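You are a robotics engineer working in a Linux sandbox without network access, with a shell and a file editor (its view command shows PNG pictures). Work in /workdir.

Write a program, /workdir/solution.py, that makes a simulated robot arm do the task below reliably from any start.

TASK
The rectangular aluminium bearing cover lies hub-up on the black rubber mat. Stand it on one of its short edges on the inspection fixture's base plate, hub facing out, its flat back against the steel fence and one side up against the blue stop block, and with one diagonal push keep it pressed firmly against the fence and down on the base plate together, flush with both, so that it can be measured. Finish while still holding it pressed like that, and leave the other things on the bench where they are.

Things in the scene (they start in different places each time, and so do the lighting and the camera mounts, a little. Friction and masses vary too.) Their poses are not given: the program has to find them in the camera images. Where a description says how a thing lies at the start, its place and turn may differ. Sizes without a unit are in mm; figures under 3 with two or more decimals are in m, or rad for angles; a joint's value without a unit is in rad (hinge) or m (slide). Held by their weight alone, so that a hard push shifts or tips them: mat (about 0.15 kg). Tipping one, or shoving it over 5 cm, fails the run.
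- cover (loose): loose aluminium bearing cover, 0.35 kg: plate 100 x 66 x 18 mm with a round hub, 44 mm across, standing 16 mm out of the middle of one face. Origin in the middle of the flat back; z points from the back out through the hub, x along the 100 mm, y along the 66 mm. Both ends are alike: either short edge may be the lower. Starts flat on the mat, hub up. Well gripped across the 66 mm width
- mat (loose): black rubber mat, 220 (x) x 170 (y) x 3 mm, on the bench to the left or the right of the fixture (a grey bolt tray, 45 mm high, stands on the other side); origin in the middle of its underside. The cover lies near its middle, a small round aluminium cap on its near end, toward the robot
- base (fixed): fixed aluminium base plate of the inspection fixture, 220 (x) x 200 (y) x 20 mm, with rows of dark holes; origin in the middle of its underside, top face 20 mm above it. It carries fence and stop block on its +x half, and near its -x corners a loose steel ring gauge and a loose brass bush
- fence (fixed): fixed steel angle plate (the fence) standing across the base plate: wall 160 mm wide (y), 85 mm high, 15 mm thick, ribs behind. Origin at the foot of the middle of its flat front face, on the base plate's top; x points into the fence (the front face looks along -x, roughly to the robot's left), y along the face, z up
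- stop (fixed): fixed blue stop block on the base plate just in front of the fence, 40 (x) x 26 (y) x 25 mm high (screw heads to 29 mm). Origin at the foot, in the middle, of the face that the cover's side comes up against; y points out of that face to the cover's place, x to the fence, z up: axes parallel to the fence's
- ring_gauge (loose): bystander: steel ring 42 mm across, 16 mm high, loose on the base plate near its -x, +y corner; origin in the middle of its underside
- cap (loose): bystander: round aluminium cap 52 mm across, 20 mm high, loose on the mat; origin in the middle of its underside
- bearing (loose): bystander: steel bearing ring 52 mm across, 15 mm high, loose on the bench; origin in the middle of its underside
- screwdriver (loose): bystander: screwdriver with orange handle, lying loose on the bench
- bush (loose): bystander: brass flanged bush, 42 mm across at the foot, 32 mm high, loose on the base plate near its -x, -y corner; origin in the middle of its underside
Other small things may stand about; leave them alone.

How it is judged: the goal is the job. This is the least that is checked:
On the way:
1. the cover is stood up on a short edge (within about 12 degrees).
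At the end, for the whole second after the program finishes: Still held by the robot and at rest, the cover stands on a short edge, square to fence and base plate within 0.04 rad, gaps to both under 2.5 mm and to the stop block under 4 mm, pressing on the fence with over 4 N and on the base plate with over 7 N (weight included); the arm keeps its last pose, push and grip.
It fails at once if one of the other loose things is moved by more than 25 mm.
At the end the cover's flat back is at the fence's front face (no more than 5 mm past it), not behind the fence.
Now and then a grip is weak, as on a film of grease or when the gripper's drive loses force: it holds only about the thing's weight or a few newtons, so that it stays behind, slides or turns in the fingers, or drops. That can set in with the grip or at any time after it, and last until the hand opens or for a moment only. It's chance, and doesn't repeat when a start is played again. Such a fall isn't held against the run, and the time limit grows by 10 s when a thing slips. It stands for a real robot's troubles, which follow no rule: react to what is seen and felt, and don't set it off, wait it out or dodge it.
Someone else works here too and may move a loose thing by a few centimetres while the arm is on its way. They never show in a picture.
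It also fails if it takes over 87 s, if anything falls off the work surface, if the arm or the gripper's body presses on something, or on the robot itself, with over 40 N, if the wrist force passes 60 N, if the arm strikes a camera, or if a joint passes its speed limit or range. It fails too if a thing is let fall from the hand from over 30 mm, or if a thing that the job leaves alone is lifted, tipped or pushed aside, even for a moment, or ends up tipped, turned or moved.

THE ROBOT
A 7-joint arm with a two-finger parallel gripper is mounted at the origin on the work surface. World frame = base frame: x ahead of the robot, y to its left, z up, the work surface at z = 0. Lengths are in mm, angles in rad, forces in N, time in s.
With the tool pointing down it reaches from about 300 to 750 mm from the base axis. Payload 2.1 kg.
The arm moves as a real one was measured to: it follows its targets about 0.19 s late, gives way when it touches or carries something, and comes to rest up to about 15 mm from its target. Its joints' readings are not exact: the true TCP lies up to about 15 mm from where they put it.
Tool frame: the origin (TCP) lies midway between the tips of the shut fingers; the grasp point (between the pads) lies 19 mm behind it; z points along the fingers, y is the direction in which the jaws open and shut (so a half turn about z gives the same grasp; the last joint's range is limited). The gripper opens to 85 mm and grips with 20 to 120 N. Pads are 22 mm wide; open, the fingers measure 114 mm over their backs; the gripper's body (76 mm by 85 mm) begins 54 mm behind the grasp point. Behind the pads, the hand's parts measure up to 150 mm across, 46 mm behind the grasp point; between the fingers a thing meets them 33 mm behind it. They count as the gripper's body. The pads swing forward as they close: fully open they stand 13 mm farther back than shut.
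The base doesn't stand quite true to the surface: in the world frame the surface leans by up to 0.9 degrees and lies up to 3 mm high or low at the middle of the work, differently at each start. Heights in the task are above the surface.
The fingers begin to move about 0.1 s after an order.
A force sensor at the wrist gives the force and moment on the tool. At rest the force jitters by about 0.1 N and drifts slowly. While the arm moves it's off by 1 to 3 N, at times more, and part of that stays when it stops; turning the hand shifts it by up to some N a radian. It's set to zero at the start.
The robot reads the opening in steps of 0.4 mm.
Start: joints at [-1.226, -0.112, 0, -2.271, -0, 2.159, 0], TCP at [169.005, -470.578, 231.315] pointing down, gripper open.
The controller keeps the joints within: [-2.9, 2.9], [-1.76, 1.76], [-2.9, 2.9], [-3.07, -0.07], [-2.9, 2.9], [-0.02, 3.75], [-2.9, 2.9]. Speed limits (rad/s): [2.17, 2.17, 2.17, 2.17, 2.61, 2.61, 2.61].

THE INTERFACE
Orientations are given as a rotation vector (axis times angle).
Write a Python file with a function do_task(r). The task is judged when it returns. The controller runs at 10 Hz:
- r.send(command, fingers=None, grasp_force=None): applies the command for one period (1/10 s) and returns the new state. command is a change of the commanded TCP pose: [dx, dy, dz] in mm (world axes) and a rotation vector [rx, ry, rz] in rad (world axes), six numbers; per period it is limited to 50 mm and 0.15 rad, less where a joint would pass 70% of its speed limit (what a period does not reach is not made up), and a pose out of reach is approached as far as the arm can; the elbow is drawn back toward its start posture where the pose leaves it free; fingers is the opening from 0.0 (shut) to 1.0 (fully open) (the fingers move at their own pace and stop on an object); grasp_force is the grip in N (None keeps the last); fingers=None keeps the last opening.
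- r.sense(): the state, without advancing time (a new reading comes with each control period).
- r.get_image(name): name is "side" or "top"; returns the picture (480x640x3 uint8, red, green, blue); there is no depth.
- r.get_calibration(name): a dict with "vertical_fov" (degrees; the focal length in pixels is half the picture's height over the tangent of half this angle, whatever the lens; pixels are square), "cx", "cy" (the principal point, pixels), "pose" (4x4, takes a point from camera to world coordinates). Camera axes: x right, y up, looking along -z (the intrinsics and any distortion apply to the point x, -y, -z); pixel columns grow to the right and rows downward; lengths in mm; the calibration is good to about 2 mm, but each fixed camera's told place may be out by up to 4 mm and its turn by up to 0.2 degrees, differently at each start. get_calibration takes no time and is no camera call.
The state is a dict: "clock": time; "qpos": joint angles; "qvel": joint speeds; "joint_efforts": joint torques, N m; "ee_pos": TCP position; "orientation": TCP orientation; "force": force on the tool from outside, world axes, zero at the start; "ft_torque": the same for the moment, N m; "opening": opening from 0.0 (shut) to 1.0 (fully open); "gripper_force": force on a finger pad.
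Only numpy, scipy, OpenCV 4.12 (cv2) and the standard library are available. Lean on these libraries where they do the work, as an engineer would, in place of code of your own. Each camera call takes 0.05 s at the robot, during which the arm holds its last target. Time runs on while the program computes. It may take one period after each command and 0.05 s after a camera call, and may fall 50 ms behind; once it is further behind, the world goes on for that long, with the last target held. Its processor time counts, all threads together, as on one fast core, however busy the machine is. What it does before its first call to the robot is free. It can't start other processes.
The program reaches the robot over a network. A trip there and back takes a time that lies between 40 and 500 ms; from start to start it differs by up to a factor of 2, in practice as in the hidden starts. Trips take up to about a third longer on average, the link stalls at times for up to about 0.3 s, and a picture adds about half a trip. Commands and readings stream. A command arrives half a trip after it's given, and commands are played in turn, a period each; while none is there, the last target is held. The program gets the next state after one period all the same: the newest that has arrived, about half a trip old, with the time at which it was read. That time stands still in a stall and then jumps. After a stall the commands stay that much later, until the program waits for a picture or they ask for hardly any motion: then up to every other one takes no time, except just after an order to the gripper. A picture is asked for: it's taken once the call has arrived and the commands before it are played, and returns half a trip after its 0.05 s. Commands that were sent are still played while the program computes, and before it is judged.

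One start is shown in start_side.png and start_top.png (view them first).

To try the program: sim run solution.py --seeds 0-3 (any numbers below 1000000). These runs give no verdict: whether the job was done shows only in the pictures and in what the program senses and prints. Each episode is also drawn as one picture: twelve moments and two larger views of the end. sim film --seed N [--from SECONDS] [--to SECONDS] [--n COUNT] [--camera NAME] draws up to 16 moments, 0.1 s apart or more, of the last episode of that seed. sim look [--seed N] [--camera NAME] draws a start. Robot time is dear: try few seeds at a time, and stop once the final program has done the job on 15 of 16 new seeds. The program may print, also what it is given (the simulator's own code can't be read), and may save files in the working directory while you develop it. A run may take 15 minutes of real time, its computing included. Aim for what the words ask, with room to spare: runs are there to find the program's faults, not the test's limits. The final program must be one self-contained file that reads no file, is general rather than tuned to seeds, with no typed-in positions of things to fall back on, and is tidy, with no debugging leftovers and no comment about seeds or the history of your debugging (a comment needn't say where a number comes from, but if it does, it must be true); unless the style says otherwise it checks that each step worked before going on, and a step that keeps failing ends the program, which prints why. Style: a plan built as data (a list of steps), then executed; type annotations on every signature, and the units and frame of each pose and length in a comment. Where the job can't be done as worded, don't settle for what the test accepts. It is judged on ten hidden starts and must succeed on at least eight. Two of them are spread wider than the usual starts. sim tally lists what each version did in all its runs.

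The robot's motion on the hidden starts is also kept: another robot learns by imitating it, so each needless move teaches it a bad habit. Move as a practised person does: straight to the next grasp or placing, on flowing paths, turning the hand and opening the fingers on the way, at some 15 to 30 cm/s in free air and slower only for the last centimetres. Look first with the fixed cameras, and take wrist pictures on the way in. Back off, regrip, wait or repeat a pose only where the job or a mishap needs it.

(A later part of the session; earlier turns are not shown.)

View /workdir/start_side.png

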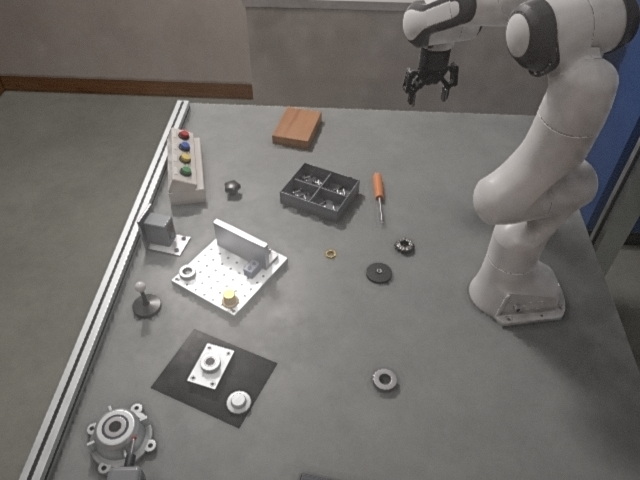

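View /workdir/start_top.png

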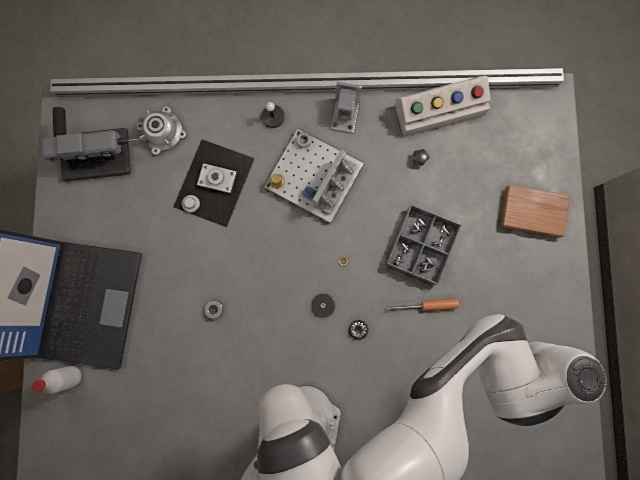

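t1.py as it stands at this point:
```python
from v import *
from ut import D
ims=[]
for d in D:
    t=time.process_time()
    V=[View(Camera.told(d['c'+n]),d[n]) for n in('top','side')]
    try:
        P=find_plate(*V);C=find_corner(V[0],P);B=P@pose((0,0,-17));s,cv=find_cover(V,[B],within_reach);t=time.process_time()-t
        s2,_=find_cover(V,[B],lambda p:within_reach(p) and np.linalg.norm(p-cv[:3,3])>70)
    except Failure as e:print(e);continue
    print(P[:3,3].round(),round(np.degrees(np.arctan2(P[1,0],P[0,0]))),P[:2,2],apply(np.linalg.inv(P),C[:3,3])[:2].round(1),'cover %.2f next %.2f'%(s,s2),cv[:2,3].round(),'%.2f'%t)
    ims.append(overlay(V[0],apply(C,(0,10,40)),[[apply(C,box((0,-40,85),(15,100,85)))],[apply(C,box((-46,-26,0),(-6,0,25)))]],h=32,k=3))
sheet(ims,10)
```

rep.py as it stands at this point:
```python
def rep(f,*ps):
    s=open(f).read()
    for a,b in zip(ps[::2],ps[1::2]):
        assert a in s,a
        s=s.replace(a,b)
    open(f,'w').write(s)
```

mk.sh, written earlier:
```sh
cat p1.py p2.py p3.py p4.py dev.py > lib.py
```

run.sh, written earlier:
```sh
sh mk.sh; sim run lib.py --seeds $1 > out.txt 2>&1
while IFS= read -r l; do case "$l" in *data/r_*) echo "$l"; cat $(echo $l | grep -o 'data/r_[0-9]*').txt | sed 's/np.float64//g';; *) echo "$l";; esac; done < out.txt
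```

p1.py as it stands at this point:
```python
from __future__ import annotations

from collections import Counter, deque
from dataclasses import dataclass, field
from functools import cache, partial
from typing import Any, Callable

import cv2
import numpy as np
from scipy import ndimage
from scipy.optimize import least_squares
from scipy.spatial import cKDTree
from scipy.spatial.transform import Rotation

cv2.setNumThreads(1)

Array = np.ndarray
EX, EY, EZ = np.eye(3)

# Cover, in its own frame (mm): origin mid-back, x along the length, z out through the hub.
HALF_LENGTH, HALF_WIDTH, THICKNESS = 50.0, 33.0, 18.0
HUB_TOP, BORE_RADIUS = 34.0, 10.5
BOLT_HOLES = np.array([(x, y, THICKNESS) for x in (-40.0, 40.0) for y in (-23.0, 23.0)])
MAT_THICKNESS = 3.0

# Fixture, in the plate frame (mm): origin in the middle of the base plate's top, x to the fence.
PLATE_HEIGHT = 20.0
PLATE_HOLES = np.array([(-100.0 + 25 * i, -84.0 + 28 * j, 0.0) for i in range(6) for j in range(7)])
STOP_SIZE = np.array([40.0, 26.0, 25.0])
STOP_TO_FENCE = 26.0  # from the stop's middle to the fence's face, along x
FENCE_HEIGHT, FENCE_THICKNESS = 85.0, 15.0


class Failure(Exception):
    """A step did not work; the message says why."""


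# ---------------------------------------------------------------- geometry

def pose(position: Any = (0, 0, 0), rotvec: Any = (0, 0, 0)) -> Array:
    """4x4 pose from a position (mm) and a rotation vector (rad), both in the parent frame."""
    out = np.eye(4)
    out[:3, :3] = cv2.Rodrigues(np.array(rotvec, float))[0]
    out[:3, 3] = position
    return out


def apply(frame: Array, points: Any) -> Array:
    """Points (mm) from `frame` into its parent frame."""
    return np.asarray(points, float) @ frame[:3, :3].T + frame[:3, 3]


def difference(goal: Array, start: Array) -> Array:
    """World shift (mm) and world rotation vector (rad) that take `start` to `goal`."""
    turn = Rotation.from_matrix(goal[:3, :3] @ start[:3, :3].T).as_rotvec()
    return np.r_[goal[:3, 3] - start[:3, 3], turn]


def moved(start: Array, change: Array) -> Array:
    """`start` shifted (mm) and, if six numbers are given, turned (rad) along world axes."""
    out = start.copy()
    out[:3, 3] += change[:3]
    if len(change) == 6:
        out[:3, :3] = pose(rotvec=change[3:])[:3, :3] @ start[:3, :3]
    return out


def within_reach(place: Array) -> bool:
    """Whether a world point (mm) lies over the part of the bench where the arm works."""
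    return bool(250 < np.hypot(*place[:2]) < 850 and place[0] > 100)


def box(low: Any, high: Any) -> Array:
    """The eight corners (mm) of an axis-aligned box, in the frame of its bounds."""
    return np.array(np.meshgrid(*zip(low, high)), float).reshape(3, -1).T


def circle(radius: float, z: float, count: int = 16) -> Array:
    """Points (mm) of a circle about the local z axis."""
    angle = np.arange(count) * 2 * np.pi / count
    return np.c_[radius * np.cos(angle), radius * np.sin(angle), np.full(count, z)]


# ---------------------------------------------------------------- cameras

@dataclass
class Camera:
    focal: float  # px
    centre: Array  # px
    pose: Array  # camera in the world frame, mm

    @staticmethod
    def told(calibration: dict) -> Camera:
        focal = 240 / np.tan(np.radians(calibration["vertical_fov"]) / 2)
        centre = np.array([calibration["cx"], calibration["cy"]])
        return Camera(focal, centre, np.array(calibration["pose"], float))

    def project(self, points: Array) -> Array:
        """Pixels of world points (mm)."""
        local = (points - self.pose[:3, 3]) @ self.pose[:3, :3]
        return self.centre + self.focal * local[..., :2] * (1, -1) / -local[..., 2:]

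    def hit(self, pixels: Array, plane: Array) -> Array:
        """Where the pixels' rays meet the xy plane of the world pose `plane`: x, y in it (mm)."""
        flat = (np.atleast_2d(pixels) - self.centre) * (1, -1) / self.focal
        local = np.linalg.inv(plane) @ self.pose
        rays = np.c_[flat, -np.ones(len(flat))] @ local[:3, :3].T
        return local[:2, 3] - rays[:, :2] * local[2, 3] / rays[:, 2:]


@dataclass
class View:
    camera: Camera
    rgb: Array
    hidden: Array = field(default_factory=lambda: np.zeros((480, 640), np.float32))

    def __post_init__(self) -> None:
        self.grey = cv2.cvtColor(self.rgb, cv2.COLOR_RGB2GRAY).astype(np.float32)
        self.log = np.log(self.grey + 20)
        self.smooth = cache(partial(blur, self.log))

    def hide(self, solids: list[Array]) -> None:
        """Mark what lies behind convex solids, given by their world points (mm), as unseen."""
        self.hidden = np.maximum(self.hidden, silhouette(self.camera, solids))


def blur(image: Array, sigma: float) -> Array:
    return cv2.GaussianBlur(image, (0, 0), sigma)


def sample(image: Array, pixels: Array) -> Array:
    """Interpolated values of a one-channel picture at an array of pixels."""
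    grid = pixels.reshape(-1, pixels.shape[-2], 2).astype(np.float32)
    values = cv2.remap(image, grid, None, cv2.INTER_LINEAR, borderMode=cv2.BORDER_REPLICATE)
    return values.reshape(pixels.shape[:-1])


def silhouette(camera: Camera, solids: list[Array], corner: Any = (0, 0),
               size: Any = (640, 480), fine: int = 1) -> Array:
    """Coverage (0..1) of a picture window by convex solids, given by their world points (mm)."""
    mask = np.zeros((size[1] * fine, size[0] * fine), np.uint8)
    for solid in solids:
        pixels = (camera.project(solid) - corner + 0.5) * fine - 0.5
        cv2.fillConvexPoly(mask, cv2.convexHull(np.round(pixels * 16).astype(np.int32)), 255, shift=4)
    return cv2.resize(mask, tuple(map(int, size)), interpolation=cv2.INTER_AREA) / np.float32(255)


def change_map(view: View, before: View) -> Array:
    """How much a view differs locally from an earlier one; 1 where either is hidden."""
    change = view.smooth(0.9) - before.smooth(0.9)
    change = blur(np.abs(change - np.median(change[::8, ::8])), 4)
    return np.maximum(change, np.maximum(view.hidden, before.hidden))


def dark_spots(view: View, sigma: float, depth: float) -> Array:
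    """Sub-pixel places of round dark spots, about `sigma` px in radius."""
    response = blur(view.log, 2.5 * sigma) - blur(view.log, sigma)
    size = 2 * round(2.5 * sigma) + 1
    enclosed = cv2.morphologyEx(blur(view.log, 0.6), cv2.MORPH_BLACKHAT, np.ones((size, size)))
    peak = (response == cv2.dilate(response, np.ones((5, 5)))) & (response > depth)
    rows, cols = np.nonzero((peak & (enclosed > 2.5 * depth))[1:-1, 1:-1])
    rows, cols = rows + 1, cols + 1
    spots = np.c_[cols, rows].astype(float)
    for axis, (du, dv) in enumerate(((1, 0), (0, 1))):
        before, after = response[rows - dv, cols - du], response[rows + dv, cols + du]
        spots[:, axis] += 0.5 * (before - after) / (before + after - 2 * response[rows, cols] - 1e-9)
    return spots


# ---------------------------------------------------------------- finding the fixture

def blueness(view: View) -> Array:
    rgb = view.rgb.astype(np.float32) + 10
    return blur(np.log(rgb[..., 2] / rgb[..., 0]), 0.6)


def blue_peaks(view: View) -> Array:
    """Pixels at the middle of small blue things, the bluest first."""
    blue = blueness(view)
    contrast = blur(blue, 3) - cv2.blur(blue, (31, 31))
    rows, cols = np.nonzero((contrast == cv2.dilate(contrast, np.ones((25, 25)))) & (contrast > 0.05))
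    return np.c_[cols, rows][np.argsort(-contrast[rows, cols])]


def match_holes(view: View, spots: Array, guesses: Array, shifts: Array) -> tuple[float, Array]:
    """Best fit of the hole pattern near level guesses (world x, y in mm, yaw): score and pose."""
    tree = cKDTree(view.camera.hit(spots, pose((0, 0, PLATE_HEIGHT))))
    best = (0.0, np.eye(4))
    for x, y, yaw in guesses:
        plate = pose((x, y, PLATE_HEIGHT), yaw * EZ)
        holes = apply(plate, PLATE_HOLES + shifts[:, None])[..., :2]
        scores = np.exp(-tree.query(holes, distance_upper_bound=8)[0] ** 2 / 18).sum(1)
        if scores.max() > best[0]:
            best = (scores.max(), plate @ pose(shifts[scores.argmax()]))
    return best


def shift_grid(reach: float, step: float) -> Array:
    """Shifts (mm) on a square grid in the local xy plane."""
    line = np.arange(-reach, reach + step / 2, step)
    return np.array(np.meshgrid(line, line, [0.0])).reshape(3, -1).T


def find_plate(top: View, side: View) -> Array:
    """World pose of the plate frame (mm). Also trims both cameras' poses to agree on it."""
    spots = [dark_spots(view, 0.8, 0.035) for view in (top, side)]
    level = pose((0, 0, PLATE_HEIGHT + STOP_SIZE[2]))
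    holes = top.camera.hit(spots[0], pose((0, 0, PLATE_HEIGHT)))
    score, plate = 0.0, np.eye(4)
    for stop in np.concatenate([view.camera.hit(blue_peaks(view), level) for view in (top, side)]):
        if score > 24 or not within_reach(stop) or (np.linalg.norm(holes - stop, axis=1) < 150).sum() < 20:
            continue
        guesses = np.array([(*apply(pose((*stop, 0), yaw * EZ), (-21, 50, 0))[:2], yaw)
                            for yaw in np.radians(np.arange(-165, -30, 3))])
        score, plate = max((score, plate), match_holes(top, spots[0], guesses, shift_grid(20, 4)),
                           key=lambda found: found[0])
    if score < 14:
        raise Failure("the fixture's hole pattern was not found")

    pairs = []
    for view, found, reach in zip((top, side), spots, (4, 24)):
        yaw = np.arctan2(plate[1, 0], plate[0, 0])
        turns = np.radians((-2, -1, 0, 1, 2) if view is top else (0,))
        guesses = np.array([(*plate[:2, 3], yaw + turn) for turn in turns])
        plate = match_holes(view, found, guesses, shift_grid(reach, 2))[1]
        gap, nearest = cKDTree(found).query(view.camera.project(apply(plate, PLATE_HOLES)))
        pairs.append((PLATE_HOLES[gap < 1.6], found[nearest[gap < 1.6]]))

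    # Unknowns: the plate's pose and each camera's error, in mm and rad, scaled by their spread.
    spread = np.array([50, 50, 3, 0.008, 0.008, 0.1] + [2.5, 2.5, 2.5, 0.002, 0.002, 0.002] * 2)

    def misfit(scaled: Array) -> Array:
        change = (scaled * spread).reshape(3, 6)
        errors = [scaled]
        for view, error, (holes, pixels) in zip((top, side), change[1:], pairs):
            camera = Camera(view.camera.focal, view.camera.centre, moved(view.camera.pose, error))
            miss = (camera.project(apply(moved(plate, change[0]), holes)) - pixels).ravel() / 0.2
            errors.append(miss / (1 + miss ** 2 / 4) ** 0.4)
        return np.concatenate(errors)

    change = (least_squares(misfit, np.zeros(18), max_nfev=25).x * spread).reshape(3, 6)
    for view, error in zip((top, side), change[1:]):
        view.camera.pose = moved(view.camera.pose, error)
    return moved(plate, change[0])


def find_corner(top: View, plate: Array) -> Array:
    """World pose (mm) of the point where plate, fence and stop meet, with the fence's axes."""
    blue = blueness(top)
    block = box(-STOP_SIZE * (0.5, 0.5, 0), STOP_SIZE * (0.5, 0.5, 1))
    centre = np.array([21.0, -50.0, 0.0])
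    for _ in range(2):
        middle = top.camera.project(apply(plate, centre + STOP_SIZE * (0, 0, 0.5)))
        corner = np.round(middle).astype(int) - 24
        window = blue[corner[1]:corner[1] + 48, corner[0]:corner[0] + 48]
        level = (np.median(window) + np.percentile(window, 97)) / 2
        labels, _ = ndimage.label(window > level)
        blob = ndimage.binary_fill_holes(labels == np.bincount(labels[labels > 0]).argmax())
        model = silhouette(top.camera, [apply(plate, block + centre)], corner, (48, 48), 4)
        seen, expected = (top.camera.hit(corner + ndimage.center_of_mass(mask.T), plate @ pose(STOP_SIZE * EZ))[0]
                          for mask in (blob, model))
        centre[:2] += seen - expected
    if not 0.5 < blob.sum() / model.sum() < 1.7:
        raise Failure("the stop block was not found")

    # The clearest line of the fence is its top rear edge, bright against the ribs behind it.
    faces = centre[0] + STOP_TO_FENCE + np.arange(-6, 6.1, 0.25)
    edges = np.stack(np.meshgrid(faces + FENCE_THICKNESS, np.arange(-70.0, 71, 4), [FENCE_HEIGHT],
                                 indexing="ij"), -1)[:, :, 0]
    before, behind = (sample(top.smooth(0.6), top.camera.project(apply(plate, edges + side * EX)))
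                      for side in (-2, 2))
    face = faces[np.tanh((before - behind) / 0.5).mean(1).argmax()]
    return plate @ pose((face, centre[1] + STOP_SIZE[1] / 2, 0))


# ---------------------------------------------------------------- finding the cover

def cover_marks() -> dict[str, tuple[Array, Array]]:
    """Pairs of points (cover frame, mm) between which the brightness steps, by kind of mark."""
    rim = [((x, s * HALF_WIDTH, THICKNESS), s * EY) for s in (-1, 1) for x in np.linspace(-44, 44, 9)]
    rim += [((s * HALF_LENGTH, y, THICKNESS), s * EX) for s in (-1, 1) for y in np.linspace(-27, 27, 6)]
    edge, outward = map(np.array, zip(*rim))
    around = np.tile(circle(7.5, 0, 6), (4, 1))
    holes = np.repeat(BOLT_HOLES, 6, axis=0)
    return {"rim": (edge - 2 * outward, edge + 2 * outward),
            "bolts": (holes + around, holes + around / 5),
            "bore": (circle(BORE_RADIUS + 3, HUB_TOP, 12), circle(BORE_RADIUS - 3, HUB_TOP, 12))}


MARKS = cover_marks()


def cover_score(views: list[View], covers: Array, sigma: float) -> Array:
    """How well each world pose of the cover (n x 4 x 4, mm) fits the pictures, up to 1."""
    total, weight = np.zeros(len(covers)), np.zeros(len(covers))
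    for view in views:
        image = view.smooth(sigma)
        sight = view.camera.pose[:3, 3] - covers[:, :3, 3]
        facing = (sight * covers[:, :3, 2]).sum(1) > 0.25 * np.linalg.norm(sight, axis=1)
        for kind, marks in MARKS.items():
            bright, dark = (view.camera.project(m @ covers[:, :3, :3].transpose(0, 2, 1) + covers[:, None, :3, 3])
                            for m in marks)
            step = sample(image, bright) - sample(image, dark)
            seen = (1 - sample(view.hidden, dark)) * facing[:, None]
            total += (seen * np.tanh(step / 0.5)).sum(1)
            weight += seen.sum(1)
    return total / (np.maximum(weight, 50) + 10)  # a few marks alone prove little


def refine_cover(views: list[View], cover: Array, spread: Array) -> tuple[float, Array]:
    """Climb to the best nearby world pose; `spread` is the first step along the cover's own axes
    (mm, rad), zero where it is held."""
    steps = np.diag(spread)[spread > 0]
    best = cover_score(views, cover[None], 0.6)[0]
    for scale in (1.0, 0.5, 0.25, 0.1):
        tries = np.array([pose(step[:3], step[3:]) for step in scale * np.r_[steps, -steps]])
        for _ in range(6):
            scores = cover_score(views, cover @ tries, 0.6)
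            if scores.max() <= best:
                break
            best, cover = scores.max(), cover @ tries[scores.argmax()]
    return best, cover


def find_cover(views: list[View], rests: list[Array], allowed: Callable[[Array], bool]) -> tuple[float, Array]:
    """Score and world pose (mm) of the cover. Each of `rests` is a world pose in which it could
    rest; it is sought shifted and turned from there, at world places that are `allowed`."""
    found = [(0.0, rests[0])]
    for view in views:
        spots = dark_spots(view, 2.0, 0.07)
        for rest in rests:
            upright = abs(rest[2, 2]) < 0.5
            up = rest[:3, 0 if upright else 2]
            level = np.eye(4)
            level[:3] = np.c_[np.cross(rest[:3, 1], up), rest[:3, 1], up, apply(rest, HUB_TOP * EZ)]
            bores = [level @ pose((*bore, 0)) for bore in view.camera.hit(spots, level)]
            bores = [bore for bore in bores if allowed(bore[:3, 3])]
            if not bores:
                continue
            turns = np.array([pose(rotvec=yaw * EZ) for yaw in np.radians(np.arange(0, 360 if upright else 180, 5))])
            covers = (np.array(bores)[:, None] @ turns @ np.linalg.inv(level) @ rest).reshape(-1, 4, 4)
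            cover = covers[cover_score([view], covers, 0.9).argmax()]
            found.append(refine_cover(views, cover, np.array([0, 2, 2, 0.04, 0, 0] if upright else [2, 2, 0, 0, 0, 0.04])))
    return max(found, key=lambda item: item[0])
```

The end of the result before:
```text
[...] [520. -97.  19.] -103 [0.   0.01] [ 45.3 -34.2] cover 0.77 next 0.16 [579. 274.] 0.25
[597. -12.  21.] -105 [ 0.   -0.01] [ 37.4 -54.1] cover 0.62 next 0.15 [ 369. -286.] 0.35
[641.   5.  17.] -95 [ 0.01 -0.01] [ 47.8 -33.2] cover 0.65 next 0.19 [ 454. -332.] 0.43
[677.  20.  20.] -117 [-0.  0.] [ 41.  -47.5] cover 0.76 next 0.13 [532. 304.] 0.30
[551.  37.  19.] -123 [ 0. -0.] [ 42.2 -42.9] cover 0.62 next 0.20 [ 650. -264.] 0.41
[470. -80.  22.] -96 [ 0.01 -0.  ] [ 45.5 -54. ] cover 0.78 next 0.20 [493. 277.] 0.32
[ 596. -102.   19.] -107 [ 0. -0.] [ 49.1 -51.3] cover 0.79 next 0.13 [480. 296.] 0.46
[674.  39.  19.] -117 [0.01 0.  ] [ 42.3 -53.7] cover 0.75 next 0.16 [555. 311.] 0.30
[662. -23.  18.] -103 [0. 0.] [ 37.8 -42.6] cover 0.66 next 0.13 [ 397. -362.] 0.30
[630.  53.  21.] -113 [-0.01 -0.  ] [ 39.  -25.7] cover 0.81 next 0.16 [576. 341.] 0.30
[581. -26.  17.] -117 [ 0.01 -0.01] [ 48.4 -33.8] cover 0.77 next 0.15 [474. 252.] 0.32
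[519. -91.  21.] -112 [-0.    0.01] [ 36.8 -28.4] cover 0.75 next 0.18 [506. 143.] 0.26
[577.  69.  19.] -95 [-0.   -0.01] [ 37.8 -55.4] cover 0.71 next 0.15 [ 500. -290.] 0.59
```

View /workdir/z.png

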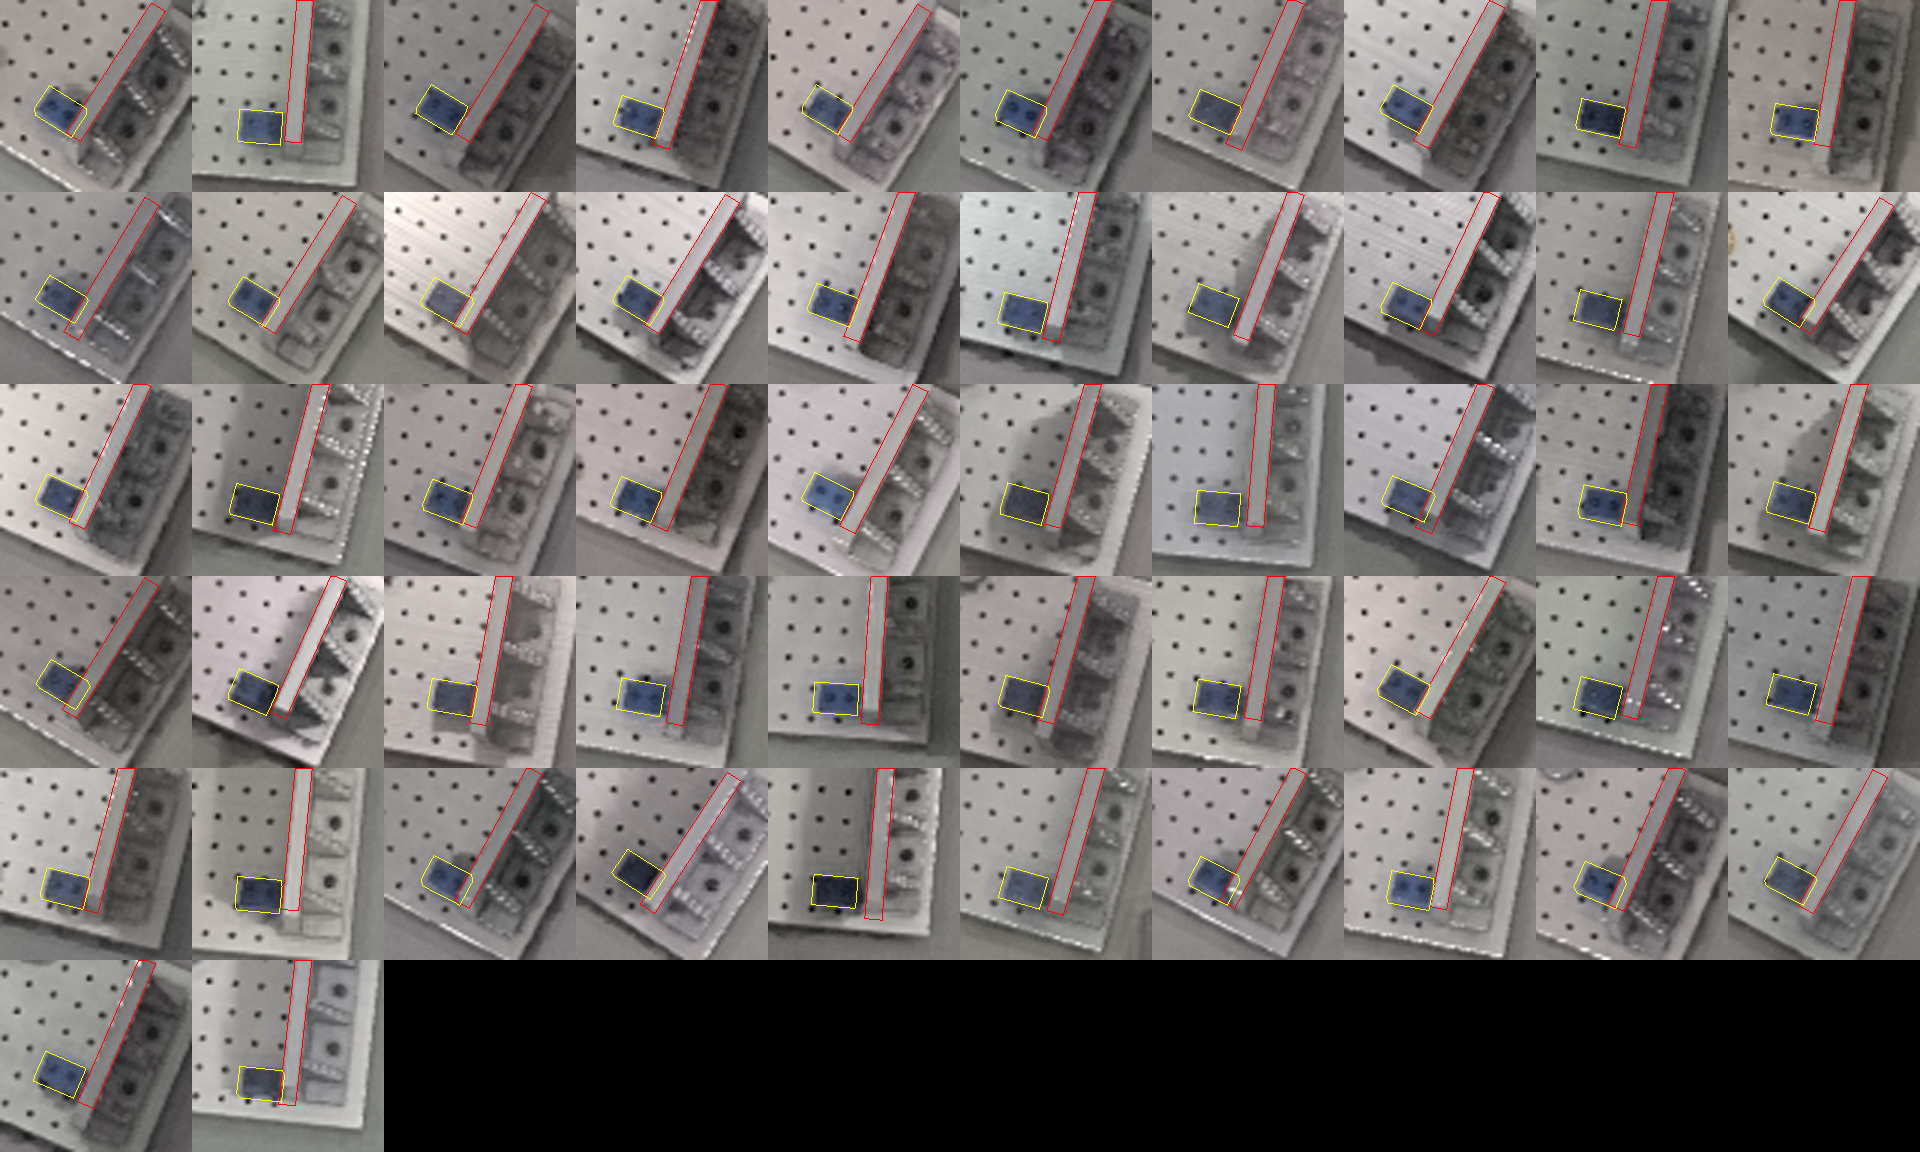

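```bash
cd /workdir; python3 t1.py > old.txt; python3 - <<'E'
from rep import rep
s=open('p1.py').read()
a=s.index("    # The clearest line of the fence");b=s.index("    return plate @ pose((face")
s=s[:a]+'''    # The fence's top edges, the rear one being the clearer, place its face better than the stop does.
    offsets = np.arange(-6, 6.1, 0.25)
    faces = centre[0] + STOP_TO_FENCE + offsets
    front = np.array([[(face, y, FENCE_HEIGHT) for y in range(-70, 71, 4)] for face in faces])
    strength = np.zeros(len(faces))
    for setback, share in ((0, 0.4), (FENCE_THICKNESS, 1.0)):
        before, behind = (sample(top.smooth(0.6), top.camera.project(apply(plate, front + (setback + side) * EX)))
                          for side in (-2, 2))
        strength += share * np.abs(np.tanh((before - behind) / 0.5).mean(1))
    face = faces[(strength * np.exp(-offsets ** 2 / 50)).argmax()]
'''+s[b:]
open('p1.py','w').write(s)
E
sh mk.sh; python3 t1.py > new.txt; python3 - <<'E'
import re,numpy as np
f=lambda n:np.array([float(l.split('[')[3].split()[0]) for l in open(n)])
print((f('new.txt')-f('old.txt')).round(1))
E
(cat dev0.py; cat <<'E'
_f=Job.firm;_S={}
def firm(self):
    if [l for l in LOG['txt'] if '==' in l][-1].endswith('carry') and not _S and self.arm.tcp[2,3]>25: _S['d']=1;return False
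    return _f(self)
Job.firm=firm
E
) > dev.py; sh run.sh 21 | cut -c1-140 | grep -v '^[0-9.]*    '; cp dev0.py dev.py
```

```text
[-0.5  0.8  0.5  0.3  0.5  0.  -0.2  0.   0.5  0.5  0.  -0.5  0.   0.
  0.2  0.3  0.7  1.3  1.3  0.  -0.5  0.2  0.   1.   0.7  0.   0.2  0.3
  0.3  0.2 -1.   0.8  0.5  1.   1.   0.   0.7  0.   0.8  0.8  0.7  0.7
  0.  -0.5  0.5  1.3  0.   0.8  0.   0.   1.   0.5]
seed 21: ran (23.99 s, 0.61 s of it while the program computed)
  peaks (forces smoothed over 0.04 s; joint_speed as a share of its limit): {'wrist_N': 26.65, 'joint_speed': 0.45}
  printed:
0.0 == survey
1.4 cover 0.75 [480.09 312.49   2.53] corner [559.02  18.36  19.38]
1.4 == reach
1.5 plan 40.00 [10.18 12.64 15.53] [1.09 1.11] 0.47 [ 0.31  1.03  0.25 -1.17  0.03  1.52  0.37] [ 0.49  0.93 -0.32 -1.3  -0.35  1.56  2.43]
6.3 == aim
7.4 hand [3.48 1.11 2.19] [1.94 2.64 4.03]
7.5 cover 0.72 [ 0.2  -0.35 -0.    0.    0.    0.01]
7.5 == straddle
9.4 touch 1.78 [-0.47 -1.18 -8.17 -0.    0.01  0.  ] [-1.82  3.57  1.14  0.02  0.    0.  ]
9.4 error [3.63 0.25 0.51]
10.3 short 0.56 9.35
10.3 == close
11.1 grip 62.67 125.69 [-1.15 -0.21  0.08  0.22  0.39 -1.03]
11.1 == carry
16.2 hand [-2.08  1.18 -0.63] [1.89 1.6  4.25]
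16.2 == seat
19.3 seated [ 3.67 -0.99 -2.72  0.08 -1.02 -0.99]
19.3 == press
21.5 pressed [-17.5   3.2  22.7 -14.2 325.  321.9] [ 4.44 -1.07 -3.16 -0.13 -1.7   0.64]
22.3 held [-17.4   2.7  22.9 158.4 328.7 341.6] [ 4.42 -1.09 -3.19 -0.17 -1.7   0.7 ]
seed 21 drawn, picture: /workdir/pics/film_91_21.png
1 run
```

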